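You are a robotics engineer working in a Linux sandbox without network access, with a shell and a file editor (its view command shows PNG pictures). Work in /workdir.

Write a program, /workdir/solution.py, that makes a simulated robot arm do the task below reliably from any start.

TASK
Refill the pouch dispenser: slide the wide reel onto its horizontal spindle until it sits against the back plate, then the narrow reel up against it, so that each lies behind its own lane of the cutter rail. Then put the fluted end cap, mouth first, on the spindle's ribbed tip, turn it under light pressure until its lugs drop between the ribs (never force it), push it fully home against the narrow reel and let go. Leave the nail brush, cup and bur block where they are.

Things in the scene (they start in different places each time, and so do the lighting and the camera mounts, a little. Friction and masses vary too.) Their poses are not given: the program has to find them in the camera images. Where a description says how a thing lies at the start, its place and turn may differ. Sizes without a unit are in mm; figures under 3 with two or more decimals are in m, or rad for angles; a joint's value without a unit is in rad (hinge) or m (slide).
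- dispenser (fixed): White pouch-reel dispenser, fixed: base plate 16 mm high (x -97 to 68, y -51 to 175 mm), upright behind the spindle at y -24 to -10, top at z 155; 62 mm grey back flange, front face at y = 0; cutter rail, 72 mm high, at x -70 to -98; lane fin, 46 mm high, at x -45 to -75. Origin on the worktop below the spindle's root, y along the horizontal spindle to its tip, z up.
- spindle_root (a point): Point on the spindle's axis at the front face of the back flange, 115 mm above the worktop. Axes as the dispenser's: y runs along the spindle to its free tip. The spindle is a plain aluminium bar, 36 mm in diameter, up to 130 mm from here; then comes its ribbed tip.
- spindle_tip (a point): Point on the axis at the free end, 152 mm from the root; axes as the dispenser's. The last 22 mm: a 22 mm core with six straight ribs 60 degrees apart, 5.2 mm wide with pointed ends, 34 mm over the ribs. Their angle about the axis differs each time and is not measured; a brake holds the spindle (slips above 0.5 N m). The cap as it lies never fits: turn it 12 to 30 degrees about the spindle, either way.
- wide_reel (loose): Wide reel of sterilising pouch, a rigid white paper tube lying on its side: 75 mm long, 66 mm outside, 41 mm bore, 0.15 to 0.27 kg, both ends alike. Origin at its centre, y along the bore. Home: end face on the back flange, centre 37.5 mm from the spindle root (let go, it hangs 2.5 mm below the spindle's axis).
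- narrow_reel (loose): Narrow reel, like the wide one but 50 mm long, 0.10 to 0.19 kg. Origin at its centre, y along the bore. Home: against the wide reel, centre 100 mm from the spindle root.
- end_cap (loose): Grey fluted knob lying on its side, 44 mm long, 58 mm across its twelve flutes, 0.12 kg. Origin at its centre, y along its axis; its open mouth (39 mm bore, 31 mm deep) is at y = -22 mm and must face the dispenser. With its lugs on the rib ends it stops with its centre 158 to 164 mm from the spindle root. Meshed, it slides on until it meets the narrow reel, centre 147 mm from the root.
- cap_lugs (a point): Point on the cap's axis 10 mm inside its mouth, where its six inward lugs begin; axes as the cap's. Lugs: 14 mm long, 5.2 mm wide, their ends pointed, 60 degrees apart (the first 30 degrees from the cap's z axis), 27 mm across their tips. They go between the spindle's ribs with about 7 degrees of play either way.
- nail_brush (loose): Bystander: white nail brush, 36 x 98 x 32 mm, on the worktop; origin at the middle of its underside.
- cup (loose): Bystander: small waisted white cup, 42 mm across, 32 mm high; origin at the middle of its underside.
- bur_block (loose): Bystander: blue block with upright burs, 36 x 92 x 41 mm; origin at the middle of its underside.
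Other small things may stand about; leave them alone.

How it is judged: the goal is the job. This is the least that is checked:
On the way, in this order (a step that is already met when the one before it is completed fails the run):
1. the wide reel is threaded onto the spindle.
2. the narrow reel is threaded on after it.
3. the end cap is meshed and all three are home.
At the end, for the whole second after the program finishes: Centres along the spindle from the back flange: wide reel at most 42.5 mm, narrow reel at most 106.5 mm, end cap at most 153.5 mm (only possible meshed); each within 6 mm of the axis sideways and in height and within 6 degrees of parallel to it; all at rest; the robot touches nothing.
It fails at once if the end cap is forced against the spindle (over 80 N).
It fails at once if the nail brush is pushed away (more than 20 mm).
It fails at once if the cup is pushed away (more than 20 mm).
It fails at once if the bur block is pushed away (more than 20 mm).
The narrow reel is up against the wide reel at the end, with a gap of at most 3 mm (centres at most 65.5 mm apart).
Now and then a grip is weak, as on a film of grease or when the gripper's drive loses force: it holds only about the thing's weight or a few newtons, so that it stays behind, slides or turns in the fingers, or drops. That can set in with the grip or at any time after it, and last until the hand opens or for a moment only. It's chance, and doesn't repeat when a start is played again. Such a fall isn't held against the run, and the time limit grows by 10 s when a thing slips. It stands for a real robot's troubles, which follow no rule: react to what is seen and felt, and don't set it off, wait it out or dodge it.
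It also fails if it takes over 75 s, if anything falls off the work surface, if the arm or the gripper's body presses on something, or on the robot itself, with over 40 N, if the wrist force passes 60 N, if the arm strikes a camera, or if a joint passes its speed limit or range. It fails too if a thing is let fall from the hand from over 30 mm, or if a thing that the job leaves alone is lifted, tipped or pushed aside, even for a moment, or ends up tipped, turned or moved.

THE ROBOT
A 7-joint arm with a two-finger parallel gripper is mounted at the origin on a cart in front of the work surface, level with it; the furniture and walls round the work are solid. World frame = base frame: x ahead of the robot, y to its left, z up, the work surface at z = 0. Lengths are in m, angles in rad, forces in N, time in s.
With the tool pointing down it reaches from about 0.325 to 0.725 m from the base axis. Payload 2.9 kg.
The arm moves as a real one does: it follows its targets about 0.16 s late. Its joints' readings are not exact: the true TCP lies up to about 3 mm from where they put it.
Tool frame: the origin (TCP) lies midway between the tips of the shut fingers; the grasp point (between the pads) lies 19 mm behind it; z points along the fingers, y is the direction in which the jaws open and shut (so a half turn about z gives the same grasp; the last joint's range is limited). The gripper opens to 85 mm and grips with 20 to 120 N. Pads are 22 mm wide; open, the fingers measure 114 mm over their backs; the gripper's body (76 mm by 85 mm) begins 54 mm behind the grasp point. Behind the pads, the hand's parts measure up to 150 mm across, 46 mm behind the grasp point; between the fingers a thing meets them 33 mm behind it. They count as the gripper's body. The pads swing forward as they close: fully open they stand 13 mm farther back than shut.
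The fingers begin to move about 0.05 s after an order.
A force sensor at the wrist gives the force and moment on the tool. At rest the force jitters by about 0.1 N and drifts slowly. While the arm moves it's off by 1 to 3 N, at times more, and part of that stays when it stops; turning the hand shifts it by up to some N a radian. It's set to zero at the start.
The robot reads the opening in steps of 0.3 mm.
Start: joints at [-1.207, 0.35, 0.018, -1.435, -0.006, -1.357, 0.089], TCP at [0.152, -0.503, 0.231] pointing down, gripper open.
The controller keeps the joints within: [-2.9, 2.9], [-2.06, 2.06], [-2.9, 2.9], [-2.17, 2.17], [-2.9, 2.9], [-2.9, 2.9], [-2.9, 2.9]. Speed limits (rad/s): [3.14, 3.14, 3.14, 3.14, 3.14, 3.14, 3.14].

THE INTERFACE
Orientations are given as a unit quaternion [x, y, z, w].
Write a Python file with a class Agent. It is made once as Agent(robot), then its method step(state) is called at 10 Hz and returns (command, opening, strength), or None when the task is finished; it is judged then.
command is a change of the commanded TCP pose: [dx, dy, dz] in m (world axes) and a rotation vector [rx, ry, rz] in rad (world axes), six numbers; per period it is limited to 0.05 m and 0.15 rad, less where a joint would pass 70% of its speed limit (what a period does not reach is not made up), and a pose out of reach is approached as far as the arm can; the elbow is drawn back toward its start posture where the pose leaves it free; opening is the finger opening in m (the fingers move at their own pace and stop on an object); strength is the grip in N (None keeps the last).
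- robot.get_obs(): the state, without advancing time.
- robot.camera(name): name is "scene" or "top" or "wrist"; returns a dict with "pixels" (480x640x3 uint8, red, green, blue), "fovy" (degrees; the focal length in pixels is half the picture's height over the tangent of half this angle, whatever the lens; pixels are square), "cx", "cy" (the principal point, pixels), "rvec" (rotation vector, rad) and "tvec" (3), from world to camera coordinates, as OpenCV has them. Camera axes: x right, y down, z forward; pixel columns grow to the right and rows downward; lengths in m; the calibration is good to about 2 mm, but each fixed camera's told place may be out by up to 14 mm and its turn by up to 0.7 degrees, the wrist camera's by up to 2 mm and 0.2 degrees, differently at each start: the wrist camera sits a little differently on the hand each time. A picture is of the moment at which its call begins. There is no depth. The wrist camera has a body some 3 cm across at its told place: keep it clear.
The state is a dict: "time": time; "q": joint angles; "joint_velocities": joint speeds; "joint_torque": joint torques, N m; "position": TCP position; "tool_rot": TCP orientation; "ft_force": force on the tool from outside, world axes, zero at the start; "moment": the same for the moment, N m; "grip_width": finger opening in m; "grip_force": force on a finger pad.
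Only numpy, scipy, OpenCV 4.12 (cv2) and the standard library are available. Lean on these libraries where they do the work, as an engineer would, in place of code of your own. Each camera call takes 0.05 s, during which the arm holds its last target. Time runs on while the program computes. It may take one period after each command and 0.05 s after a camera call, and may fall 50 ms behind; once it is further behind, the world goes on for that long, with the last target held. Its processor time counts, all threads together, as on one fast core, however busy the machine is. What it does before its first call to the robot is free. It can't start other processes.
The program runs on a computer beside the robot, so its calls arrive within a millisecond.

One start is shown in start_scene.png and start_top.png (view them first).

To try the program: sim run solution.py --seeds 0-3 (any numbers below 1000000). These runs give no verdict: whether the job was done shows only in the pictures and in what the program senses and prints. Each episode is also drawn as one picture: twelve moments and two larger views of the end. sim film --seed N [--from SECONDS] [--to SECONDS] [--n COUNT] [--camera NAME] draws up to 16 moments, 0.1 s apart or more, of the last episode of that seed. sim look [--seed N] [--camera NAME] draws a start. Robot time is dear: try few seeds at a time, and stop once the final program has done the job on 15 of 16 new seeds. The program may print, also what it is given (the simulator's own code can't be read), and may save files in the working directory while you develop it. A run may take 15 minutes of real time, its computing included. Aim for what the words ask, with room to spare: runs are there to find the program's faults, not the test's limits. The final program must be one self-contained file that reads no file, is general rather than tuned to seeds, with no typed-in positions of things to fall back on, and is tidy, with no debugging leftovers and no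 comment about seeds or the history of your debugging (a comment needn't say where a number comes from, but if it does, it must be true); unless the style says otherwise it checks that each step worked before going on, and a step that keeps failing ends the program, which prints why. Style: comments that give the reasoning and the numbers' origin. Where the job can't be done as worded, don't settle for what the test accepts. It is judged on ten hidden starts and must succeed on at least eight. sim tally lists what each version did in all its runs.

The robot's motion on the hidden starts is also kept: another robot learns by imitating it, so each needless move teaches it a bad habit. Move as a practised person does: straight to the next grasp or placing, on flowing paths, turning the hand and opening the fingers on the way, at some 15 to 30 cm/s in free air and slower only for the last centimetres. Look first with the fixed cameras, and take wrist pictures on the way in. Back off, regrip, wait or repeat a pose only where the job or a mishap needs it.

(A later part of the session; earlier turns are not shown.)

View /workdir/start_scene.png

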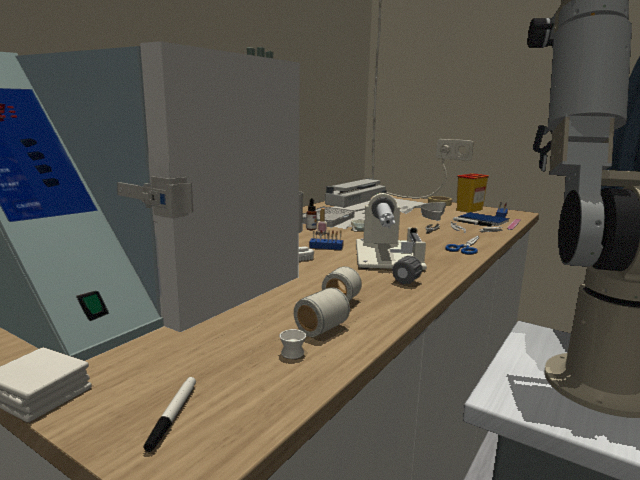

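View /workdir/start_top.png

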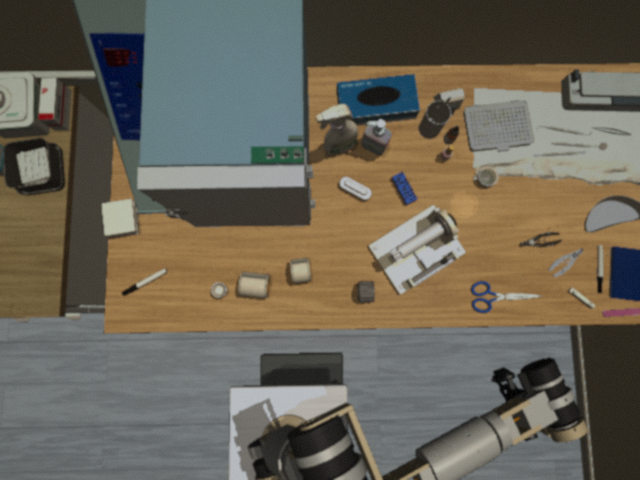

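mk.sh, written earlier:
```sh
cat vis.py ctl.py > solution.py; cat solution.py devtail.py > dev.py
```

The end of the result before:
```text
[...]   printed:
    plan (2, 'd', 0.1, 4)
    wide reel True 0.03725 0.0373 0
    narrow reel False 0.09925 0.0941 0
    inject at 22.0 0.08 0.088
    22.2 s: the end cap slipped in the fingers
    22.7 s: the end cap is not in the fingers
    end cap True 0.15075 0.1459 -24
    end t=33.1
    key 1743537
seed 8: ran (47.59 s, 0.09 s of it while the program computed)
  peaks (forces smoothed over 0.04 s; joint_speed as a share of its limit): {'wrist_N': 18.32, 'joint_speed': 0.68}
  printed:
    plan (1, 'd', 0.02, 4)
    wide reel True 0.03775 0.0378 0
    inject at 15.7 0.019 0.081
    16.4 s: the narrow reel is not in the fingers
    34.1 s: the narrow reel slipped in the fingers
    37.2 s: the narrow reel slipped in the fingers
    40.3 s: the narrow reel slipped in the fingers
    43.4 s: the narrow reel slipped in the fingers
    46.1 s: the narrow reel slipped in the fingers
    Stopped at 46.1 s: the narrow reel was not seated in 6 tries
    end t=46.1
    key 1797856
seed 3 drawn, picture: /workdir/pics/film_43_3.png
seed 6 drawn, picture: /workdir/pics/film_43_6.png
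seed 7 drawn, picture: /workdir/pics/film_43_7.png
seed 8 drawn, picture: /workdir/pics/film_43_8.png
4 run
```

```bash
cd /workdir && cat ctl.py
```

```bash
cd /workdir && cat vis.py; cat devtail.py inj.txt an.py mk.sh
```

```text


# ---------------------------------------------------------------- the robot

DOWN = np.diag([1.0, -1.0, -1.0])                 # the tool pointing down, at zero yaw
START_TCP = np.array([.152, -.503, .231])         # the task's start, and the first target
WIDE_OPEN = .085
GRIP = 25.0               # ten times a reel's weight, yet it slips before a push gets harmful
ELBOW_LIMIT = 2.13        # just inside the fourth joint's 2.17
TRIES = 6
HALF_TURN = level((0, 0, 0), np.pi)


def grip_pose(part):
    """The part in the tool frame: its -y end (the cap's mouth) toward the wrist camera,
    and as deep as leaves 4 mm to the knuckles, which are 52 mm behind the TCP.  The cap
    is taken 2 mm toward its closed, heavier end."""
    return Pose(np.array([[0., -1, 0], [-1, 0, 0], [0, 0, -1]]),
                np.array([0 if part.is_reel else .002, 0, part.radius - .048]))


def coordinates(hand):
    """A hand pose as six numbers to interpolate.  The yaw is counted from the arm's own
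    direction, so a path never takes the last joint through its stop."""
    yaw, pitch, roll = Rotation.from_matrix(hand.R @ DOWN).as_euler("ZYX")
    bearing = bearing_of(hand.p)
    return np.r_[hand.p, bearing + wrap(yaw - bearing), pitch, roll]


def hand_pose(q):
    return Pose(Rotation.from_euler("ZYX", q[3:]).as_matrix() @ DOWN, q[:3])


def within_wrist_range(lying):
    """Whether the last joint (166 degrees either way) can line the hand up with this part."""
    return abs(wrap(lying.yaw - np.pi / 2 - bearing_of(lying.p))) < 152 * DEG


class Mishap(Exception):
    """A step went wrong in a way that another try may mend."""


class Failure(Exception):
    """The job cannot go on."""


class Agent:
    """The job is written as generators; each `yield` is one control period."""

    def __init__(self, robot):
        self.robot = robot
        self.job = self.refill()
        self.state = None
        self.sent = self.target = None            # last and next commanded TCP pose
        self.sent_at = 0.0
        self.velocity = np.zeros(3)
        self.opening = WIDE_OPEN
        self.dispenser = None
        self.dispenser_seen = False               # by the wrist camera
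        self.top_error = np.zeros(3)
        self.lying = {}                           # part -> its pose on the worktop
        self.held = None                          # the part's pose in the tool frame
        self.first_view, self.first_poses = None, {}
        self.along = None                         # commanded depth, while on the spindle
        self.offset, self.roll = np.zeros(2), 0.0  # ... and sideways give, and turn about it
        self.tare = np.zeros(3)

    def step(self, state):
        self.state = state
        if self.sent is None:
            self.sent = self.target = Pose(turn(self.tcp.yaw * UP) @ DOWN, START_TCP)
        try:
            next(self.job)
        except StopIteration:
            return None
        except Failure as failure:
            print(f"Stopped at {state['time']:.1f} s: {failure}")
            return None
        # Kept inside the controller's limits, so that `sent` stays what it really holds.
        move = self.target.p - self.sent.p
        spin = rotvec_of(self.target.R @ self.sent.R.T)
        share = 1 / max(1, np.linalg.norm(move) / .048, np.linalg.norm(spin) / .14)
        self.sent = Pose(turn(share * spin) @ self.sent.R, self.sent.p + share * move)
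        self.velocity = share * move / self.period
        self.sent_at = self.state["time"]
        return share * np.r_[move, spin], self.opening, GRIP

    # ------------------------------------------------------------ sensing

    @property
    def tcp(self):
        return Pose(Rotation.from_quat(self.state["tool_rot"]).as_matrix(), np.array(self.state["position"]))

    @property
    def period(self):
        """Time since the last command; a picture lengthens it."""
        return float(np.clip(self.state["time"] - self.sent_at, .1, .15))

    def look(self, camera, shrink=1):
        view = View(self.robot.camera(camera), shrink)
        self.state = self.robot.get_obs()
        return view

    def wrist_look(self, shrink=1):
        """A wrist picture with the fingers masked, and the hand's pose when it was taken."""
        hand, opening = self.tcp, self.state["grip_width"]
        view = self.look("wrist", shrink)
        view.hide(hand(piece) for piece in hand_shapes(opening))
        return view, hand

    def sight_dispenser(self, view):
        pose = self.dispenser
        if not self.dispenser_seen:
            # The top camera's stated errors add up to some 30 mm on the worktop.
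            pose = view.search(PLATE, pose, .035, count=120)[0]
        view.hide(pose(piece) for piece in (RAIL, UPRIGHT, SPINDLE))
        sigma = (.004, .004, .002, 1e-4, 1e-4, .003 if self.dispenser_seen else .03)
        fit = view.fit(PLATE, pose, sigma, count=300)
        if not fit.good:
            return False
        if not self.dispenser_seen:
            self.top_error = (fit.pose(PLATE_MIDDLE) - self.dispenser(PLATE_MIDDLE)) * (1, 1, 0)
            self.lying = {part: at.shifted(self.top_error) for part, at in self.lying.items()}
        self.dispenser, self.dispenser_seen = fit.pose, True
        return True

    def sight_lying(self, view, part, reach):
        pose = view.search(part.shape, self.lying[part], reach)[0]
        # Only the rounded back tells the cap's two ends apart.
        starts = [pose] if part.is_reel else [pose, pose @ HALF_TURN]
        fits = [view.fit_part(part, start, (.005, .005, .002, 1e-4, 1e-4, .15)) for start in starts]
        fit = fits[-1] if fits[-1].support > fits[0].support + .1 else fits[0]
        if fit.good:
            self.lying[part] = fit.pose
        return fit.good

    def sight_held(self, view, hand, part):
        # The pads keep the part's axis square to the jaws; it can only slide or pitch.
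        sigma = (.001, .003, .002, .005, 1e-4, 1e-3)
        pose = hand @ self.held
        fit = view.fit_part(part, pose, sigma)
        if fit.support < .75:
            # Too far to follow from the last picture: try it sagged and pitched.
            starts = [pose @ Pose(turn((pitch * DEG, 0, 0)), -sag * UP)
                      for sag, pitch in ((.003, 0), (.006, 0), (.003, -4), (.003, 4))]
            fit = max([fit] + [view.fit_part(part, start, sigma, reaches=(12, 5, 3)) for start in starts],
                      key=lambda f: f.support)
        if fit.good:
            self.held = hand.inv() @ fit.pose
        return fit.good

    def sight_threaded(self, part, expected):
        return depth_on_spindle(self.wrist_look()[0], self.dispenser, part, expected)

    def grips(self, part):
        return self.state["grip_width"] > 2 * part.radius - .006

    def check_grip(self, part):
        if not self.grips(part):
            raise Mishap(f"the {part.name} is not in the fingers")

    def check_clear(self):
        # Well above the 3 N or so that the sensor is off by while the arm moves.
        if np.linalg.norm(self.feel()) > 12:
            self.target = self.tcp
            raise Mishap("the hand met something on its way")

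    # ------------------------------------------------------------ free motion

    def travel(self, waypoints, speed=.28, end_speed=0.0, brake=.4, watch=None):
        """Flow along the quadratic B-spline of `waypoints()`, which is asked anew each
        period, so that what `watch()` sees on the way bends the rest of the path."""
        lead = [coordinates(self.sent)]
        pace = np.linalg.norm(self.velocity)
        if pace > .05:
            lead.append(lead[0] + np.r_[.1 * self.velocity, 0, 0, 0])
        u = 0.0
        while u < 1:
            if watch:
                watch()
            points = lead + [coordinates(hand) for hand in waypoints()]
            degree = min(2, len(points) - 1)
            knots = np.r_[[0] * degree, np.linspace(0, 1, len(points) - degree + 1), [1] * degree]
            spline = BSpline(knots, np.array(points), degree)
            us = np.linspace(u, 1, 80)
            # A radian of turn counts as 0.25 m of way, which keeps the wrist joints slow.
            steps = np.diff(spline(us) * (1, 1, 1, .25, .25, .25), axis=0)
            lengths = np.linalg.norm(steps, axis=1) + 1e-9
            run = np.r_[0, np.cumsum(lengths)]
            bends = np.linalg.norm(np.diff(steps / lengths[:, None], axis=0), axis=1) / lengths[1:]
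            # Slow down in time for the end, and for bends that would take over 1 m/s2.
            allowed = np.r_[speed, np.maximum(1 / np.sqrt(bends + 1e-6), .08), end_speed]
            braking = np.sqrt(allowed ** 2 + 2 * brake * run).min() - brake * self.period / 2
            pace = max(min(speed, pace + .5 * self.period, braking), end_speed, .02)
            u = np.interp(pace * self.period, run, us)
            self.target = hand_pose(spline(u))
            yield

    def wait(self, done, limit):
        end = self.state["time"] + limit
        while not done() and self.state["time"] < end:
            yield

    # ------------------------------------------------------------ picking and carrying

    def pick(self, part, via, height, speed):
        """Come down on a lying part, correcting the aim with wrist pictures, and grip it."""
        grip = grip_pose(part)
        if part.is_reel:
            self.lying[part] = self.facing_spindle(self.lying[part])
        # After a slip the open fingers may still be on either side of the part.
        gap = self.lying[part].inv() @ self.sent @ grip
        sighted = astride = abs(gap.p[0]) < .007 and abs(gap.p[1]) < .02 and gap.p[2] < .05 and abs(gap.yaw) < .2
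        if not astride and self.sent.p[2] < .08:
            via = [self.sent.shifted(.04 * UP), self.sent.shifted(.12 * UP)]
        yaw, self.tare = self.lying[part].yaw, np.array(self.state["ft_force"])

        def waypoints():
            at = self.lying[part] @ grip.inv()
            return [at] if astride else [*via, at.shifted((height - at.p[2]) * UP), at.shifted(.035 * UP), at]

        def watch():
            nonlocal sighted
            self.check_clear()
            here = self.tcp.p
            if not self.dispenser_seen and np.hypot(*(here - self.dispenser(PLATE_MIDDLE))[:2]) < .18:
                self.sight_dispenser(self.wrist_look()[0])
            elif np.hypot(*(here - self.lying[part].p)[:2]) < .08 and here[2] > .05:
                sighted |= self.sight_lying(self.wrist_look()[0], part, .008 if sighted else .025)
            if abs(wrap(self.lying[part].yaw - yaw)) > np.pi / 2:
                raise Mishap(f"the {part.name} lies the other way round")
            if self.target.p[2] < .08 and not sighted:
                raise Mishap(f"the {part.name} is not where it was seen")

        yield from self.travel(waypoints, speed, watch=watch)
        yield from self.close_on(part)
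        self.held = Pose(grip.R, self.tcp.inv()(self.lying[part].p) * (1, 0, 1))

    def facing_spindle(self, pose):
        """The pose, or its half turn, whichever the hand turns less to bring to the spindle."""
        return min((pose, pose @ HALF_TURN),
                   key=lambda p: (not within_wrist_range(p), abs(wrap(p.yaw - self.dispenser.yaw))))

    def close_on(self, part):
        yield from self.wait(lambda: np.linalg.norm(self.tcp.p - self.target.p) < .003, .4)
        self.opening = 2 * part.radius - .015
        yield
        yield from self.wait(lambda: self.state["grip_force"] > .6 * GRIP, .5)
        self.check_grip(part)

    def open_hand(self):
        self.opening, self.held = WIDE_OPEN, None
        yield from self.wait(lambda: self.state["grip_width"] > .075, .7)

    def hand_at(self, along, offset=(0, 0), roll=0.0):
        """The hand pose that holds the part on the spindle's axis, `along` from the root."""
        on_axis = Pose(turn((0, roll, 0)), np.array([offset[0], along, SPINDLE_Z + offset[1]]))
        return self.dispenser @ on_axis @ self.held.inv()

    def depth(self):
        """The held part's distance from the spindle root, going by the hand."""
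        return self.dispenser.inv()(self.tcp(self.held.p))[1]

    def carry(self, part):
        """Lift the part over its neighbours and bring it in line with the spindle's tip."""
        entry = SPINDLE_TIP + part.length / 2
        lead_in = np.clip(self.depth() - entry, .04, .09)
        start, grasped = self.sent, self.held
        unseen, located = 0, False

        def waypoints():
            return [start.shifted(.03 * UP), start.shifted(.10 * UP), self.hand_at(entry + lead_in),
                    self.hand_at(entry + .03), self.hand_at(entry + .01)]

        def watch():
            nonlocal unseen, located
            self.check_grip(part)
            if self.tcp.p[2] < start.p[2] + .005:
                return
            view, hand = self.wrist_look()
            unseen = 0 if self.sight_held(view, hand, part) else unseen + 1
            # A small shift is simply allowed for; at 7 mm the part is at the pads' tips.
            shift = grasped.inv() @ self.held
            if unseen > 2 or np.linalg.norm(shift.p) > .007 or np.linalg.norm(rotvec_of(shift.R)) > 8 * DEG:
                raise Mishap(f"the {part.name} slipped in the fingers")
            if self.depth() < .27:
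                view.hide([(hand @ self.held)(part.shape * 1.06)])
                located |= self.sight_dispenser(view)

        # Braking harder sets the arm swaying by more than the bore's 2.5 mm of play.
        yield from self.travel(waypoints, end_speed=.04, brake=.2, watch=watch)
        if not located:
            raise Mishap("the dispenser's base plate was not seen from close by")
        # The jaws centre the part, so what the camera sees off-centre is its own error.
        # Moving it into the offset keeps the aim and makes turns pivot on the true axis.
        self.along, self.offset, self.roll = entry + .01, np.array([self.held.p[1], 0]), 0.0
        self.held = Pose(self.held.R, self.held.p * (1, 0, 1))
        self.tare = np.array(self.state["ft_force"])

    # ------------------------------------------------------------ on the spindle

    def feel(self):
        """Contact force on the part, in the dispenser's axes: +y resists the push."""
        return self.dispenser.R.T @ (self.state["ft_force"] - self.tare)

    def comply(self, part, advance, roll=0.0):
        """One period on the spindle: advance, turn, and give way to sideways forces."""
        self.check_grip(part)
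        side = self.feel()[[0, 2]]
        # The gain is low because the arm lags and is some 15 N/mm stiff in height.
        self.offset += np.clip(5e-5 * (side - np.clip(side, -1.5, 1.5)), -6e-4, 6e-4)
        self.along -= advance
        self.roll += roll
        self.target = self.hand_at(self.along, self.offset, self.roll)

    def push(self, part, nearest, farthest, force):
        """Slide toward a stop that is expected between two depths, and creep up to it.
< truncated lines 318-346 >
...s to 4 mm, half of which the joints' friction eats."""
        angle = periods * np.pi / 6
        return min(.0003 * periods, .004) * np.array([np.cos(angle), np.sin(angle)])

    def mesh(self):
        """Turn the cap under light pressure until its lugs drop between the ribs.

        Leaning away from the base brings the wrist near the furniture, so the hand turns
        toward the base: 48 degrees at most, as the ribs repeat every 60.
        """
        away = np.sign(self.dispenser.R[:, 0] @ self.tcp.p)
        direction, slid = -away, 0.0
        deadline = self.state["time"] + 12
        while self.depth() > CAP_MESHED:
            # A cap that slides back in the fingers feels just like one that drops in.
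            by_hand = self.depth()
            seen = self.sight_threaded(CAP, by_hand)
            self.dbg=(seen,by_hand)
            if seen is not None and seen > max(by_hand + .002, CAP_MESHED + .002):
                self.held = self.held @ level((0, seen - by_hand, 0), 0)
                self.along, slid = seen, slid + seen - by_hand
            # After 10 mm the pads would meet the narrow reel before the cap does.
            if slid > .010:
                raise Mishap("the end cap slid back in the fingers")
            if self.state["time"] > deadline:
                raise Mishap("the end cap's lugs did not drop between the ribs")
            if self.roll * away < -52 * DEG or abs(self.state["q"][3]) > ELBOW_LIMIT:
                direction = away
            elif self.roll * away > 10 * DEG:
                direction = -away
            # Turn only while the pressure is on, and light: without it the lugs would pass
            # the gaps, and with much more they would drag the spindle round on its brake.
            pressure = self.feel()[1]
            rate = 3.5 * DEG * np.interp(pressure, (1.5, 3.5, 8, 13), (0, 1, 1, 0))
            advance = np.interp(pressure, (1.5, 3, 5, 15), (.0014, .0003, 0, -.0012))
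            self.comply(CAP, advance, direction * rate)
            yield

    def thread(self, part):
        """Slide the held part home, and check in a picture that it got there."""
        if part is CAP and self.along > CAP_MESHED + .002:
            yield from self.push(part, *CAP_ON_RIBS, 2.5)
            yield from self.mesh()
        firm = yield from self.push(part, part.home, part.home, 6)
        seen = self.sight_threaded(part, part.home)
        print(part.name, firm, seen, round(self.depth(),4), round(self.roll/DEG))
        if part.is_reel:
            # A reel that slid in the fingers only at its stop is home all the same.
            seated = seen is not None and seen < part.home + (.0035 if firm else .0015)
        else:
            seated = seen is not None and seen < CAP_MESHED + .001 and firm
        if not seated:
            raise Mishap(f"the {part.name} did not go fully home")

    def way_out(self):
        """Waypoints that take the open fingers up off the spindle and toward its tip."""
        out, back = -self.sent.R[:, 2], self.dispenser.R[:, 1]
        return [self.sent.shifted(.03 * out + .015 * back), self.sent.shifted(.05 * out + .07 * back)]

    # ------------------------------------------------------------ after a mishap

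    def room_around(self, part):
        """A function giving the distance from a place on the worktop to anything but this part."""
        view = self.first_view
        taken = (view.warm < view.wood - .25).astype(np.uint8)
        for other, pose in self.first_poses.items():
            if other is part or other not in self.lying:
                cv2.fillConvexPoly(taken, view.silhouette(pose(1.3 * other.shape)), 0)
        room = cv2.distanceTransform(1 - taken, cv2.DIST_L2, 5) * view.pixel_size(self.dispenser.p)
        return lambda place: view.sample(room, view.project([place - self.top_error]))[0]

    def free_spot(self, part, needs=((0, .075),)):
        """A near place to lay the part, and the direction along the worktop that the
        camera's side of the hand may lean in.  needs: (distance that way, room) pairs."""
        room, here = self.room_around(part), self.sent.p

        def merit(spot):
            place, direction = spot
            spare = min(room(place + way * heading(direction)) - need for way, need in needs)
            return min(spare, .005) - .02 * np.hypot(*(place - here)[:2])

        # Mid-reach, with the wrist leaning sideways and a little toward the base.
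        return max(((reach * heading(bearing) + .02 * UP, bearing - 105 * DEG)
                    for reach in np.arange(.38, .51, .02) for bearing in np.arange(-30, 41, 2) * DEG), key=merit)

    def set_down(self, part, place, R, via=()):
        """Put the held part down at `place`, with the hand turned to R, and let go."""
        turned = Pose(R, np.zeros(3)) @ self.held
        spot = Pose(R, np.r_[(place - turned.p)[:2], self.dispenser.p[2] - turned(part.shape)[:, 2].min()])
        heights = (.11, .05, .015) if np.hypot(*(self.sent.p - spot.p)[:2]) > .015 else (.015,)
        yield from self.travel(lambda: [*via, *(spot.shifted(h * UP) for h in heights)], .22, .03,
                               watch=lambda: self.check_grip(part))
        weight = self.state["ft_force"][2]
        # The part may hang lower than it was last seen, so the worktop is felt for.
        while self.state["ft_force"][2] < weight + 3 and self.tcp.p[2] > spot.p[2] - .005:
            self.target = self.target.shifted(-(.0025 if self.target.p[2] > spot.p[2] + .006 else .0012) * UP)
            yield
        self.target = Pose(self.target.R, self.tcp.p)
        self.lying[part] = resting(part, place, self.tcp.yaw + np.pi / 2)
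        yield from self.open_hand()

    def awkward(self, part):
        """Whether the part cannot be taken from straight above and threaded as it lies."""
        pose = self.lying[part]
        x, y, _ = self.dispenser.inv()(pose.p)
        # Nearer than this, the hand or its camera would come down on the spindle.
        crowded = abs(x) < .13 and y < SPINDLE_TIP + .068
        return crowded or abs(pose.R[2, 1]) > .15 or not (part.is_reel or within_wrist_range(pose))

    def lay_afresh(self, part):
        """Take up an awkwardly fallen part and lay it on its side on a free spot.

        One that stands on an end is gripped with the hand leaning 42 degrees away from
        the dispenser and put down with it leaning 40 the other way: nearly a quarter turn.
        """
        pose, room = self.lying[part], self.room_around(part)
        axis = pose.R[:, 1] * (1 if pose.R[2, 1] >= 0 else -1)
        standing = axis[2] > np.sin(40 * DEG)
        if standing:
            def merit(back):
                way, across = heading(back), heading(back + np.pi / 2)
                spare = min(room(pose.p + .07 * way) - .045, room(pose.p + .05 * across) - .012,
                            room(pose.p - .05 * across) - .012)
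                return min(spare, 0) - .1 * abs(axis @ across) + .005 * way @ self.dispenser.R[:, 1]

            back = max(bearing_of(pose.p) + np.arange(90, 151, 10) * DEG, key=merit)
            lean, hold = 42 * DEG, pose.p + (part.length / 2 - .008) * axis
        else:
            axis *= np.sign(axis @ self.dispenser.R[:, 1])
            back, hold = bearing_of(axis), pose.p
            lean = -np.arcsin(axis[2])
            if self.dispenser.inv()(pose.p)[1] < SPINDLE_TIP + .068:
                lean = max(lean, 12 * DEG)
        hand = hand_pose(np.r_[hold, back + np.pi, -lean, 0])
        # As deep as the knuckles allow, but at least 4 mm inside the pads' tips.
        bulk = -(hand.inv() @ pose)(part.shape)[:, 2].min()
        hand = hand.shifted(np.clip(.049 - bulk, .011, .022) * hand.R[:, 2])
        out = -hand.R[:, 2]
        self.tare = np.array(self.state["ft_force"])
        yield from self.travel(lambda: [hand.shifted(.13 * out), hand.shifted(.06 * out), hand], .22,
                               brake=.1, watch=self.check_clear)
        yield from self.close_on(part)
        self.held = self.tcp.inv() @ pose
        place, direction = self.free_spot(part, ((0, .06), (.07, .05), (.14, .02)) if standing else ((0, .075),))
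        R = hand_pose(np.r_[place, direction, 40 * DEG if standing else -lean, 0]).R
        yield from self.set_down(part, place, R, [hand.shifted(.03 * out), hand.shifted(.04 * out + .09 * UP)])

    def look_down(self, over):
        """Go to where the wrist camera takes in some 0.3 by 0.4 m of the worktop round `over`."""
        lookout = hand_pose(np.r_[over[:2], .22, self.dispenser.yaw - np.pi / 2, 0, 0])
        clear = [self.sent.shifted(-.07 * self.sent.R[:, 2]), Pose(self.sent.R, np.r_[self.sent.p[:2], .20])]
        yield from self.travel(lambda: [*clear, lookout] if clear[0].p[2] < .2 else [lookout])
        yield from self.wait(lambda: np.linalg.norm(self.tcp.p - lookout.p) < .006, .5)

    def search_for(self, part, reached=None):
        """Find a part that left the hand: its depth if it is on the spindle, else None.

        reached: how far along the spindle the hand had got with it, if at all.
        """
        room = self.room_around(part)
        # The hand runs on a little after a part falls, so the first look is behind it.
        yield from self.look_down(self.sent.p - .04 * heading(self.sent.yaw))
        pose = find_fallen(self.wrist_look(shrink=2)[0], part, self.dispenser, room)
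        if pose is None and reached is not None and (depth := self.sight_threaded(part, reached)):
            return depth
        if pose is None:
            # The arm hides the parts' ground from the top camera until it swings aside.
            start = self.sent
            aside = level((0, 0, 0), .6 * (bearing_of(START_TCP) - bearing_of(start.p)))
            yield from self.travel(lambda: [aside @ start])
            yield from self.wait(lambda: np.linalg.norm(self.tcp.p - self.target.p) < .02, .5)
            pose = find_fallen(self.look("top"), part, self.dispenser.shifted(-self.top_error),
                               lambda place: room(place + self.top_error))
            if pose is None:
                raise Failure(f"the {part.name} fell and is nowhere to be seen within reach")
            pose = pose.shifted(self.top_error)
            yield from self.look_down(pose.p)
            pose = find_fallen(self.wrist_look(shrink=2)[0], part, self.dispenser, room) or pose
        self.lying[part] = pose
        return None

    def recover(self, part):
        """Empty the hand and have the part ready for another try.

        Returns its depth if it hangs on the spindle, or None if it lies on the worktop.
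        """
        if self.held is not None and self.grips(part):
            if self.along is not None:
                seen = self.sight_threaded(part, self.depth())
                # Short of these depths a part would not stay on the spindle by itself.
                if seen is not None and seen < (SPINDLE_TIP - .012 if part.is_reel else CAP_MESHED + .001):
                    yield from self.open_hand()
                    return seen
                while self.along < SPINDLE_TIP + part.length / 2 + .025:
                    self.comply(part, -.005)
                    yield
                self.along = None
            # A weak grip may last until the hand opens, so the part is put down first.
            centre = self.tcp(self.held.p)
            if centre[2] > part.radius + .010:
                place = self.lying[part].p
                if np.hypot(*(centre - place)[:2]) > .015:
                    place = self.free_spot(part)[0]
                yield from self.set_down(part, place, turn(self.sent.yaw * UP) @ DOWN)
        reached, self.along, self.roll = self.along, None, 0.0
        yield from self.open_hand()
        if self.awkward(part) or not self.sight_lying(self.wrist_look()[0], part, .015):
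            depth = yield from self.search_for(part, reached)
            if depth is not None:
                return depth
        if self.awkward(part):
            yield from self.lay_afresh(part)
            yield from self.search_for(part)
            if self.awkward(part):
                raise Mishap(f"the {part.name} did not settle on its side")
        return None

    def regrip(self, part, depth):
        """Take hold again of a part that hangs on the spindle, by its play below the axis."""
        self.held, self.along = grip_pose(part), None
        self.offset = np.array([0, -.002 if part.is_reel else -.001])
        at = self.hand_at(depth, self.offset, self.roll)
        astride = self.sent.p[2] < at.p[2] + .02
        above = [] if astride else [at.shifted(-.10 * at.R[:, 2]), at.shifted(-.05 * at.R[:, 2])]
        yield from self.travel(lambda: [*above, at], .15)
        self.tare = np.array(self.state["ft_force"])
        yield from self.close_on(part)
        self.along = depth

    # ------------------------------------------------------------ the job

    def survey(self):
        view = self.first_view = self.look("top")
        self.dispenser = find_dispenser(view)
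        if self.dispenser is None:
            raise Failure("the top camera does not show the dispenser")
        for part in PARTS:
            pose = find_part(view, part)
            if pose is None:
                raise Failure(f"the top camera does not show the {part.name}")
            # From this far the cap's ends look alike; the wrist camera checks the guess.
            self.lying[part] = self.first_poses[part] = self.facing_spindle(pose)

    def load(self, part, via, height):
        """Bring one part from the worktop to its place on the spindle."""
        depth, speed = None, .28
        for attempt in range(TRIES):
            try:
                if attempt:
                    depth = yield from self.recover(part)
                    via, height, speed = [], max(self.sent.p[2], .09), .20
                if depth is None:
                    yield from self.pick(part, via, height, speed)
                    yield from self.carry(part)
                else:
                    yield from self.regrip(part, depth)
                yield from self.thread(part)
                yield from self.open_hand()
                self.along = None
                del self.lying[part]
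                return
            except Mishap as mishap:
                print(f"{self.state['time']:.1f} s: {mishap}")
        raise Failure(f"the {part.name} was not seated in {TRIES} tries")

    def refill(self):
        self.survey()
        # The first reach swings over the dispenser, which gives the wrist camera a look.
        via, height = [self.dispenser @ level((0, .12, .24), 0) @ grip_pose(WIDE).inv()], .19
        for part in PARTS:
            yield from self.load(part, via, height)
            via, height = self.way_out(), .13
        yield from self.travel(lambda: via[:1], .15)
        yield from self.wait(lambda: np.linalg.norm(self.tcp.p - self.target.p) < .005, .5)
```

```text
"""Refill the pouch dispenser: wide reel, narrow reel, end cap.

The top camera finds the things roughly.  The wrist camera, which rides ahead of the
held part, then measures both that part and the dispenser, so that its own mounting
error cancels out of their relative pose.  The wrist force guides the rest.
Lengths are in m, angles in rad, forces in N, times in s.
"""
from dataclasses import dataclass

import cv2
import numpy as np
from scipy.interpolate import BSpline
from scipy.ndimage import label
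from scipy.spatial.transform import Rotation

cv2.setNumThreads(1)
DEG = np.pi / 180
UP = np.array([0.0, 0.0, 1.0])


# ---------------------------------------------------------------- geometry

@dataclass
class Pose:
    R: np.ndarray
    p: np.ndarray

    def __matmul__(self, other):
        return Pose(self.R @ other.R, self.R @ other.p + self.p)

    def __call__(self, points):
        return np.asarray(points) @ self.R.T + self.p

    def inv(self):
        return Pose(self.R.T, -self.R.T @ self.p)

    def shifted(self, by):
        return Pose(self.R, self.p + by)

    @property
    def yaw(self):
        return bearing_of(self.R[:, 0])


def turn(rotvec):
    return cv2.Rodrigues(np.asarray(rotvec, float))[0]


def rotvec_of(R):
    return Rotation.from_matrix(R).as_rotvec()


def level(p, yaw):
    return Pose(turn(yaw * UP), np.array(p, float))


def wrap(angle):
    return (angle + np.pi) % (2 * np.pi) - np.pi


def heading(angle):
    return np.array([np.cos(angle), np.sin(angle), 0])


def bearing_of(vector):
    return np.arctan2(vector[1], vector[0])


def box(xs, ys, zs):
    return np.array([(x, y, z) for x in xs for y in ys for z in zs])


def ring(radius, y, count=48):
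    a = np.linspace(0, 2 * np.pi, count, endpoint=False)
    return np.c_[radius * np.cos(a), np.full(count, y), radius * np.sin(a)]


def lathe(profile):
    return np.vstack([ring(radius, y) for radius, y in profile])


# ---------------------------------------------------------------- the things
# Main sizes are the task's; bevels and overhangs were measured in wrist pictures.

@dataclass(eq=False)
class Part:
    name: str
    radius: float
    length: float
    home: float           # centre's distance from the spindle root when seated
    shape: np.ndarray     # points whose convex hull is the part; y along its axis
    is_reel: bool


def reel(name, length, home):
    half = length / 2
    profile = [(r, side * y) for side in (-1, 1) for r, y in ((.033, half - .0007), (.0323, half))]
    return Part(name, .033, length, home, lathe(profile), True)


WIDE = reel("wide reel", .075, .0375)
NARROW = reel("narrow reel", .050, .100)
CAP = Part("end cap", .029, .044, .147,
           lathe([(.0283, -.022), (.0287, -.0216), (.0286, .0142), (.026, .019), (.0207, .022)]), False)
PARTS = (WIDE, NARROW, CAP)
CAP_ON_RIBS = (.158, .164)   # depths at which lugs and ribs can meet end to end
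CAP_MESHED = .154         # clear of those by more than the arm's error
CAP_HIDDEN = .1515        # the depth a seated cap reads in the wrist picture
REEL_MOUTH = .023         # the 41 mm bore is chamfered out to 46 mm

SPINDLE_Z, SPINDLE_TIP = .115, .152
SHOULDER = .130           # where the ribs end and the plain bar begins
# The plate's rounded outline as the camera sees it, set true to the spindle by touch.
PLATE = np.vstack([box((-.0976 + b, .0674 - b), (-.051 + b, .1742 - b), (z, .014 - z))
                   for b, z in ((0, .0025), (.0007, .0007), (.0025, 0))])
PLATE_MIDDLE = np.array([-.0145, .062, 0])
RAIL = box((-.099, -.069), (-.006, .143), (.016, .076))
UPRIGHT = box((-.050, .050), (-.052, .002), (.016, .160))
SPINDLE = lathe([(.021, 0), (.021, SPINDLE_TIP + .003)]) + SPINDLE_Z * UP


def hand_shapes(opening):
    """Convex pieces, in the tool frame, that cover the fingers in the wrist picture."""
    w = opening / 2 - .001
    pieces = [box((-.012, .012), (w, w + .018), (-.004, -.046)),
              box((-.014, .014), (w, w + .036), (-.046, -.060)),
              np.vstack([box((-.020, .020), (w + .001, w + .010), (-.052,)),
                         box((-.020, .020), (.006, .020), (-.095,))])]
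    return [piece * (1, side, 1) for piece in pieces for side in (-1, 1)]


# ---------------------------------------------------------------- vision

def warmth(rgb):
    """log(red / blue): high on the wood and in the reels' cardboard bores, low on white
    and grey things, and nearly the same in light and in shadow."""
    return np.log((rgb[..., 0] + 4) / (rgb[..., 2] + 4))


@dataclass
class Fit:
    pose: Pose
    support: float        # share of the visible outline that lies on an edge
    doubt: float          # standard deviation of the place, in its least certain direction

    @property
    def good(self):
        return self.support > .5 and self.doubt < .0015


class View:
    """One picture, with the means to fit outlines of known shapes to it."""

    def __init__(self, shot, shrink=1):
        self.rgb = cv2.resize(shot["pixels"], None, fx=1 / shrink, fy=1 / shrink,
                              interpolation=cv2.INTER_AREA).astype(np.float32)
        self.warm = warmth(cv2.blur(self.rgb, (3, 3)))
        self.focal = self.rgb.shape[0] / 2 / np.tan(shot["fovy"] * DEG / 2)
        self.centre = (np.array([shot["cx"], shot["cy"]]) + .5) / shrink - .5
        self.extrinsic = Pose(turn(shot["rvec"]), np.array(shot["tvec"], float))
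        self.eye = self.extrinsic.inv().p
        self.hidden = np.zeros(self.warm.shape, np.uint8)

    @property
    def wood(self):
        """The worktop's warmth: it fills over a quarter of the picture, and little is warmer."""
        return np.percentile(self.warm[::4, ::4], 85)

    def project(self, points):
        c = self.extrinsic(points)
        return self.centre + self.focal * c[..., :2] / np.maximum(c[..., 2:], .01)

    def on_plane(self, uv, z):
        ray = self.extrinsic.R.T @ np.r_[(np.asarray(uv) - self.centre) / self.focal, 1]
        return self.eye + ray * (z - self.eye[2]) / ray[2]

    def pixel_size(self, point):
        return self.extrinsic(point)[2] / self.focal

    def sample(self, image, uv):
        flat = uv.reshape(len(uv), -1, 2).astype(np.float32)
        out = cv2.remap(image, flat, None, cv2.INTER_LINEAR, borderMode=cv2.BORDER_REPLICATE)
        return out.reshape(uv.shape[:-1] + image.shape[2:])

    def silhouette(self, points):
        return cv2.convexHull(np.clip(self.project(points), -5000, 5000).astype(np.int32))

    def hide(self, pieces):
        """Ignore, from now on, the pixels behind these convex pieces."""
        for piece in pieces:
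            cv2.fillConvexPoly(self.hidden, self.silhouette(piece), 255)

    def visible(self, uv):
        inside = np.all((uv > 5) & (uv < np.array(self.warm.shape[::-1]) - 6), axis=1)
        return inside & (self.sample(self.hidden, uv) == 0)

    def outline(self, shape, pose, count):
        """Evenly spaced points on a convex shape's silhouette, and their outward normals."""
        points = pose(shape)
        uv = self.project(points)
        hull = cv2.convexHull(uv.astype(np.float32), returnPoints=False).ravel()
        hull = np.r_[hull, hull[0]]
        sides = np.diff(uv[hull], axis=0)
        lengths = np.linalg.norm(sides, axis=1) + 1e-9
        run = np.r_[0, np.cumsum(lengths)]
        at = (np.arange(count) + .5) * run[-1] / count
        side = np.searchsorted(run, at) - 1
        share = ((at - run[side]) / lengths[side])[:, None]
        return (points[hull[side]] * (1 - share) + points[hull[side + 1]] * share,
                (sides[:, ::-1] * (1, -1) / lengths[:, None])[side])

    def contour(self, shape, pose, count, bore=None):
        """Visible model edges, with normals toward their warmer side."""
        points, normals = self.outline(shape, pose, count)
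        if bore is not None:
            mouth, outward = self.outline(bore, pose, count // 2)
            points, normals = np.vstack([points, mouth]), np.vstack([normals, -outward])
        keep = self.visible(self.project(points))
        return points[keep], normals[keep]

    def search(self, shape, pose, reach, count=48):
        """Slide a silhouette up to `reach` over the worktop; the best place and its score."""
        points, normals = self.contour(shape, pose, count)
        if len(points) < count // 5:
            return pose, 0.0
        middle, size = points.mean(axis=0), self.pixel_size(points.mean(axis=0))
        stride = max(1.0, reach / size / 12)
        steps = np.arange(-reach / size, reach / size + .1, stride)
        shifts = np.stack(np.meshgrid(steps, steps), axis=-1).reshape(-1, 1, 2)
        uv, across = self.project(points) + shifts, normals * (stride + 1)
        contrast = self.sample(self.warm, uv + across) - self.sample(self.warm, uv - across)
        # Capped below the usual step from white to wood, so that no strong edge dominates.
        scores = np.clip(contrast / .3, 0, 1).mean(axis=1)
        best = scores.argmax()
        moved = self.on_plane(self.project(middle) + shifts[best, 0], middle[2]) - middle
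        return pose.shifted(moved), float(scores[best])

    def edges(self, uv, normals, reach):
        """Distance along each normal to the step up in warmth, and whether there is one."""
        s = np.arange(-reach - 3, reach + 4)
        rgb = self.sample(self.rgb, uv[:, None] + s[:, None] * normals[:, None])
        warm = self.sample(self.warm, uv[:, None] + s[:, None] * normals[:, None])
        step = warm[:, 5:-1] - warm[:, 1:-5]
        at = (np.minimum(step, .3 + .2 * step) * (1 - .3 * np.abs(s[3:-3]) / reach)).argmax(axis=1)
        rows = np.arange(len(uv))
        # Blur mixes colours linearly, so the edge is where the two sides' shares balance.
        strip = rgb[rows[:, None], at[:, None] + np.arange(7)]
        change = strip[:, -1] - strip[:, 0]
        outer = np.einsum("nsc,nc->ns", strip - strip[:, :1], change) / ((change ** 2).sum(1)[:, None] + 1)
        return s[3:-3][at] + 3.5 - np.clip(outer, 0, 1).sum(axis=1), step[rows, at] > .15

    def fit(self, shape, start, sigma, reaches=(16, 8, 4, 3), count=120, bore=None):
        """Move a shape until its outline lies on the picture's edges (robust Gauss-Newton).

        sigma: how far the start may be out, along and about the shape's own axes.
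        """
        pose, x, prior = start, np.zeros(6), np.diag(1 / np.square(sigma))
        for reach in reaches:
            points, normals = self.contour(shape, pose, count, bore)
            if len(points) < 12:
                return Fit(start, 0.0, np.inf)
            uv = self.project(points)
            miss, found = self.edges(uv, normals, reach)
            moves = [np.broadcast_to(a, points.shape) for a in start.R.T]
            moves += [np.cross(a, points - pose.p) for a in start.R.T]
            J = np.stack([((self.project(points + 1e-5 * m) - uv) * normals).sum(1) / 1e-5
                          for m in moves], axis=1)
            dx = np.zeros(6)
            for scale in np.geomspace(reach, max(.8, reach / 5), 5):
                # The factor allows for the errors that neighbouring points have in common.
                w = .25 * found / (1 + ((miss - J @ dx) / scale) ** 2) ** 2
                information = J.T @ (w[:, None] * J) + prior
                dx = np.linalg.solve(information, J.T @ (w * miss) - prior @ x)
            x += dx
            pose = start @ Pose(turn(x[3:]), x[:3])
        on_edge = found & (np.abs(miss - J @ dx) < 1.5)
        return Fit(pose, float(on_edge.mean()), float(np.linalg.inv(information).diagonal()[:3].max() ** .5))

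    def fit_part(self, part, start, sigma, **options):
        bore = None
        if part.is_reel:
            # The bore shows only at an end face that is turned well toward the camera.
            eye = start.inv()(self.eye)
            if abs(eye[1]) - part.length / 2 > .1 * np.linalg.norm(eye):
                bore = ring(REEL_MOUTH, np.sign(eye[1]) * part.length / 2)
        return self.fit(part.shape, start, sigma, bore=bore, **options)


def blob_centres(view, z, smallest, largest):
    """Places within the arm's reach where something that is not wood has this half-width."""
    solid = ((view.warm < view.wood - .25) & (view.hidden == 0)).astype(np.uint8)
    size = view.pixel_size(view.on_plane(view.centre, z))
    for hole in cv2.findContours(solid, cv2.RETR_LIST, cv2.CHAIN_APPROX_SIMPLE)[0]:
        if cv2.contourArea(hole) * size ** 2 < np.pi * .025 ** 2:   # a reel's bore
            cv2.drawContours(solid, [hole], 0, 1, cv2.FILLED)
    depth = cv2.distanceTransform(solid, cv2.DIST_L2, 5) * size
    window = np.ones((int(1.5 * smallest / size) | 1,) * 2, np.uint8)
    peaks = (depth == cv2.dilate(depth, window)) & (depth > smallest) & (depth < largest)
    centres = cv2.connectedComponentsWithStats(cv2.dilate(peaks.astype(np.uint8), window))[3][1:]
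    places = [view.on_plane(uv, z) for uv in centres]
    return [p for p in places if .30 < np.hypot(*p[:2]) < .73]


def flat(place, angle):
    """Prior for a thing that rests on the worktop."""
    return [place, place, 1e-4, 1e-4, 1e-4, angle]


def find_dispenser(view):
    best, best_score = None, .45
    for place in blob_centres(view, 0, .065, .110):
        for yaw in np.arange(0, np.pi, 7.5 * DEG):
            pose, score = view.search(PLATE, level(place, yaw) @ level(-PLATE_MIDDLE, 0), .03)
            if score > best_score:
                best, best_score = pose, score
    if best is None:
        return None
    pose = view.fit(PLATE, best, flat(.01, .1), reaches=(5, 3, 2)).pose
    # The plate looks the same after a half turn; the dark flange and cutter rail do not.
    turned = pose @ level(PLATE_MIDDLE, np.pi) @ level(-PLATE_MIDDLE, 0)
    dark = np.vstack([box(np.linspace(-.02, .02, 10), (-.004,), (.140,)),
                      box((-.080,), np.linspace(.01, .12, 10), (.070,))])
    return min((pose, turned), key=lambda d: view.sample(view.rgb, view.project(d(dark))).mean())


def tone(view, part, pose):
    """How bright the middle of a part is, relative to the ground around it."""
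    rim = view.project(view.outline(part.shape, pose, 24)[0])
    middle = rim.mean(axis=0)
    inner, outer = (np.median(view.sample(view.rgb[..., 1], middle + k * (rim - middle))) for k in (.5, 1.3))
    return inner / outer


def resting(part, place, yaw, slope=0.0):
    """The part touching the worktop under `place`, its +y end raised by `slope`."""
    R = turn(yaw * UP) @ turn((slope, 0, 0))
    return Pose(R, np.r_[place[:2], -(part.shape @ R[2]).min()])


def matches(view, part, place, attitudes, reach):
    """(pose, score) of the part near `place` in each (yaw, slope), best first."""
    found = [view.search(part.shape, resting(part, place, *attitude), reach, count=32)
             for attitude in attitudes]
    return sorted(found, key=lambda match: -match[1])


def find_part(view, part):
    """The part as it lies on its side at the start, or None."""
    attitudes = [(yaw, 0) for yaw in np.arange(0, np.pi, 15 * DEG)]
    best, best_score = None, .8
    for place in blob_centres(view, part.radius, .016, .042):
        pose, score = matches(view, part, place, attitudes, .008)[0]
        # The cap is nearly the narrow reel's size, but darker than the wood, not brighter.
        if score > best_score and (tone(view, part, pose) > 1.1) == part.is_reel:
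            best, best_score = pose, score
    return best and view.fit(part.shape, best, flat(.005, .15), reaches=(3, 2), count=48).pose


def find_fallen(view, part, dispenser, room):
    """A part that fell, and may now lie, stand on an end or be propped up; or None.

    room: the distance from a place on the worktop to the nearest other thing.
    """
    view.hide(dispenser(piece) for piece in (RAIL, UPRIGHT, SPINDLE))
    without_plate = view.hidden.copy()
    view.hide([dispenser(PLATE)])
    places = [place for place in blob_centres(view, part.radius, .012, .045) if room(place) > .004]
    if not part.is_reel:
        # The dark cap does show against the white plate once brightness counts too.
        view.hidden, view.warm = without_plate, view.warm + .5 * np.log(view.rgb[..., 0] + 4)
    best, best_support = None, .55
    for place in places:
        propped = room(place) < .04
        for slope, stride in [(0, 15), (90, 360)] + [(20, 30), (60, 45)] * int(propped):
            for sign in (1,) if part.is_reel or slope == 0 else (1, -1):
                attitudes = [(yaw * DEG, sign * slope * DEG) for yaw in range(0, 360, stride)]
                start, score = matches(view, part, place, attitudes, .02)[0]
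                tilt = .1 if slope in (20, 60) else 1e-4
                fit = view.fit_part(part, start, (.005, .005, .003, tilt, 1e-4, .1), reaches=(6, 4, 2))
                # A propped pose has more freedom to fit, so it has to do clearly better.
                support = (fit.support + score) / 2 - .05 * (slope in (20, 60))
                if support > best_support:
                    best, best_support = fit.pose, support
    return best


def depth_on_spindle(view, dispenser, part, expected):
    """How far a threaded part's centre is from the spindle root; None if it is not there.

    Colour does not part white from white, so this scans brightness along the spindle:
    for the dark band 4 mm from a reel's leading end, or for the edge where the bright
    ribs vanish into the cap's mouth.  The narrow reel hides that edge over the cap's
    last few millimetres, so a seated cap reads CAP_HIDDEN.
    """
    radius, lead = (part.radius, part.length / 2 - .004) if part.is_reel else (.021, part.length / 2)
    eye = dispenser.inv()(view.eye) - SPINDLE_Z * UP
    angles = np.arctan2(eye[0], eye[2]) + np.linspace(-25, 25, 11) * DEG
    arc = np.c_[radius * np.sin(angles), 0 * angles, SPINDLE_Z + radius * np.cos(angles)]
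    # The scan starts just past the dark marks of whatever the part is to rest against.
    first, last = (part.home - .002, SPINDLE_TIP + lead) if part.is_reel else (part.home + .002, .172)
    scan = np.arange(first - .0025, last + .0025, .0005)
    uv = view.project(dispenser(arc + np.outer(scan - lead, (0, 1, 0))[:, None]))
    shade = np.log(view.sample(view.rgb[..., 0], uv) + 4)
    depths, clear = scan[5:-5], view.visible(uv[5:-5, 5])
    if part.is_reel:
        found = np.median(np.minimum(shade[:-10], shade[10:]) - shade[5:-5], axis=1) > .3
    else:
        # Shadows have edges too: one counts if it is where the cap should be, or if it
        # leads into the darkest thing on the line, as the edge of the cap's face does.
        before, after = shade[3:-7], shade[7:-3]
        level_after = np.median(after, axis=1)
        dark = level_after < level_after[clear].min(initial=np.inf) + .3
        due = np.abs(depths - max(expected, CAP_HIDDEN)) < .002
        found = (np.median(before - after, axis=1) > .25) & (dark | due)
    runs, count = label(found & clear)
    return float(depths[runs == 1].mean()) if count else None


import pickle,time,sys,os,traceback
_A=Agent
class _Rob:
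    def __init__(s,r,a): s.r=r;s.a=a
    def get_obs(s): return s.r.get_obs()
    def camera(s,n):
        c=s.r.camera(n);a=s.a
        a.pics.append(dict(name=n,shot=c,state=a.state,phase=a.phase(sys._getframe()),D=a._d(a.dispenser),held=a._d(a.held)));return c
class Agent(_A):
    def __init__(s,r):
        s.pics=[];s.log=[];s.fits=[];super().__init__(_Rob(r,s))
        o=View.fit
        def fit(v,shape,start,*a,**k):
            f=o(v,shape,start,*a,**k);s.fits.append((len(s.pics)-1,sys._getframe(2).f_code.co_name if sys._getframe(1).f_code.co_name=='fit_part' else sys._getframe(1).f_code.co_name,shape,s._d(f.pose),f.support,f.doubt));return f
        View.fit=fit
    def _d(s,p): return None if p is None else (p.R,p.p)
    def phase(s,fr=None):
        n=[]
        if fr:
            while fr: n.append(fr.f_code.co_name);fr=fr.f_back
            return '/'.join(n[:n.index('step')][::-1][1:-2])
        g=s.job
        while g is not None and g.gi_frame: n.append(g.gi_code.co_name);g=g.gi_yieldfrom
        return '/'.join(n[1:])
    def step(s,st):
        t=time.process_time()
        try: c=super().step(st)
        except Exception: traceback.print_exc();c=None
        s.log.append(dict(st=s.state,sent=s._d(s.sent),phase=s.phase(),op=s.opening,cpu=time.process_time()-t,D=s._d(s.dispenser),held=s._d(s.held),tare=s.tare,along=s.along or 0,off=np.array(getattr(s,'offset',(0,0))),roll=getattr(s,'roll',0),dbg=getattr(s,'dbg',None)))
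        if c is None or st['time']>80+10*getattr(s,'extra',0):
            print('end t=%.1f'%st['time'])
            s.robot.camera('wrist');s.robot.camera('scene');s.robot.camera('top')
            key=round(float(np.sum(s.pics[0]['shot']['tvec']))*1e6);d=f'/workdir/data/run_{key}';os.makedirs(d,exist_ok=True);print('key',key)
            for f in os.listdir(d): os.remove(d+'/'+f)
            for i in range(0,len(s.pics),50): pickle.dump(s.pics[i:i+50],open(f'{d}/p{i:04d}.pkl','wb'))
            pickle.dump((s.log,s.fits),open(d+'/log.pkl','wb'))
            return None
        return c

_B=Agent
class Agent(_B):
    """Development only: loosens the fingers once, to provoke a drop."""
    n=0;plan=None
    def step(s,st):
        c=super().step(st)
        if c is None: return c
        if s.plan is None:
            k=round(float(np.sum(s.pics[0]['shot']['tvec']))*1e6);s.plan=PLANS.get(k) or PLANS[k%len([x for x in PLANS if x<100])];print('plan',s.plan)
        pi,kind,val,dur=s.plan;part=PARTS[pi]
        if s.n==0 and s.held is not None and len(s.lying)==3-pi:
            d=s.depth()-part.length/2-SPINDLE_TIP;z=s.tcp(s.held.p)[2]-part.radius
            if (kind=='z' and z>val) or (kind=='d' and z>.07 and d<val): s.n=1;print('inject at',round(st['time'],1),round(d,3),round(z,3))
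        if 0<s.n<=dur: s.n+=1;return c[0],2*part.radius+.002,c[2]
        return c
from ld import *
import sys,os
from solution import *
def load(key):
    d=f'/workdir/data/run_{key}';log,fits=pickle.load(open(d+'/log.pkl','rb'))
    return log,fits,sum((pickle.load(open(f,'rb')) for f in sorted(glob.glob(d+'/p*'))),[])
def tcp(s): return Pose(Rotation.from_quat(s['tool_rot']).as_matrix(),s['position'])
def table(log,t0=0,t1=999,only=None):
    last=None
    for l in log:
        s=l['st']
        if not t0<=s['time']<=t1 or (only and not any(o in l['phase'] for o in only)):continue
        D=Pose(*l['D']);H=tcp(s);p=D.inv()(H(l['held'][1]) if l['held'] and 'pick' not in l['phase'] else H.p)*1000;f=D.R.T@(s['ft_force']-l['tare'])
        print('%5.2f %-22s p %6.1f %6.1f %6.1f cmd %6.1f off %4.1f %4.1f roll %5.1f F %5.1f %5.1f %5.1f w %.1f g %.0f cpu %.0f'%(s['time'],l['phase'][-22:],p[0],p[1],p[2],l['along']*1000,*(l['off']*1000),l['roll']/DEG,*f,s['grip_width']*1000,s['grip_force'],l['cpu']*1000),l.get('dbg') and 'mesh' in l['phase'] and [x and round(x*1000,1) for x in map(lambda a:a and float(a),l['dbg'])] or '')
def showfits(fits,pics,t0=0,t1=999):
    for i,n,sh,P,su,do in fits:
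        if not t0<=pics[i]['state']['time']<=t1: continue
        P=Pose(*P);H=tcp(pics[i]['state'])
        if 'held' in n: Q=H.inv()@P;x=(Q.p*1000).round(1),'pitch %.1f'%(Q.R[2,1]/DEG)
        elif 'disp' in n: x=(P([0,.152,0])*1000).round(1),round(P.yaw/DEG,2)
        else: x=(P.p*1000).round(1),round(P.yaw/DEG,1)
        print(i,'%.2f'%pics[i]['state']['time'],n,*x,'sup %.2f doubt %.2f'%(su,do*1000))
def sheet(pics,fits,idx,name='a',c=4,sc=.75):
    o=[]
    for i in idx:
        im=pics[i]['shot']['pixels'].copy();v=View(pics[i]['shot'])
        for j,n,sh,P,su,do in fits:
            if j==i:
                for u in v.project(v.outline(sh,Pose(*P),80)[0]): cv2.circle(im,tuple(np.clip(np.round(u*4),-9999,9999).astype(int)),5,(0,255,0) if su>.5 else (255,0,0),-1,cv2.LINE_AA,2)
        cv2.putText(im,'%d %.1f %s'%(i,pics[i]['state']['time'],pics[i]['phase']),(5,20),0,.6,(255,0,0),2);o.append(cv2.resize(im,None,fx=sc,fy=sc,interpolation=cv2.INTER_AREA))
    save(name,grid(o,c))
cat vis.py ctl.py > solution.py; cat solution.py devtail.py > dev.py
```

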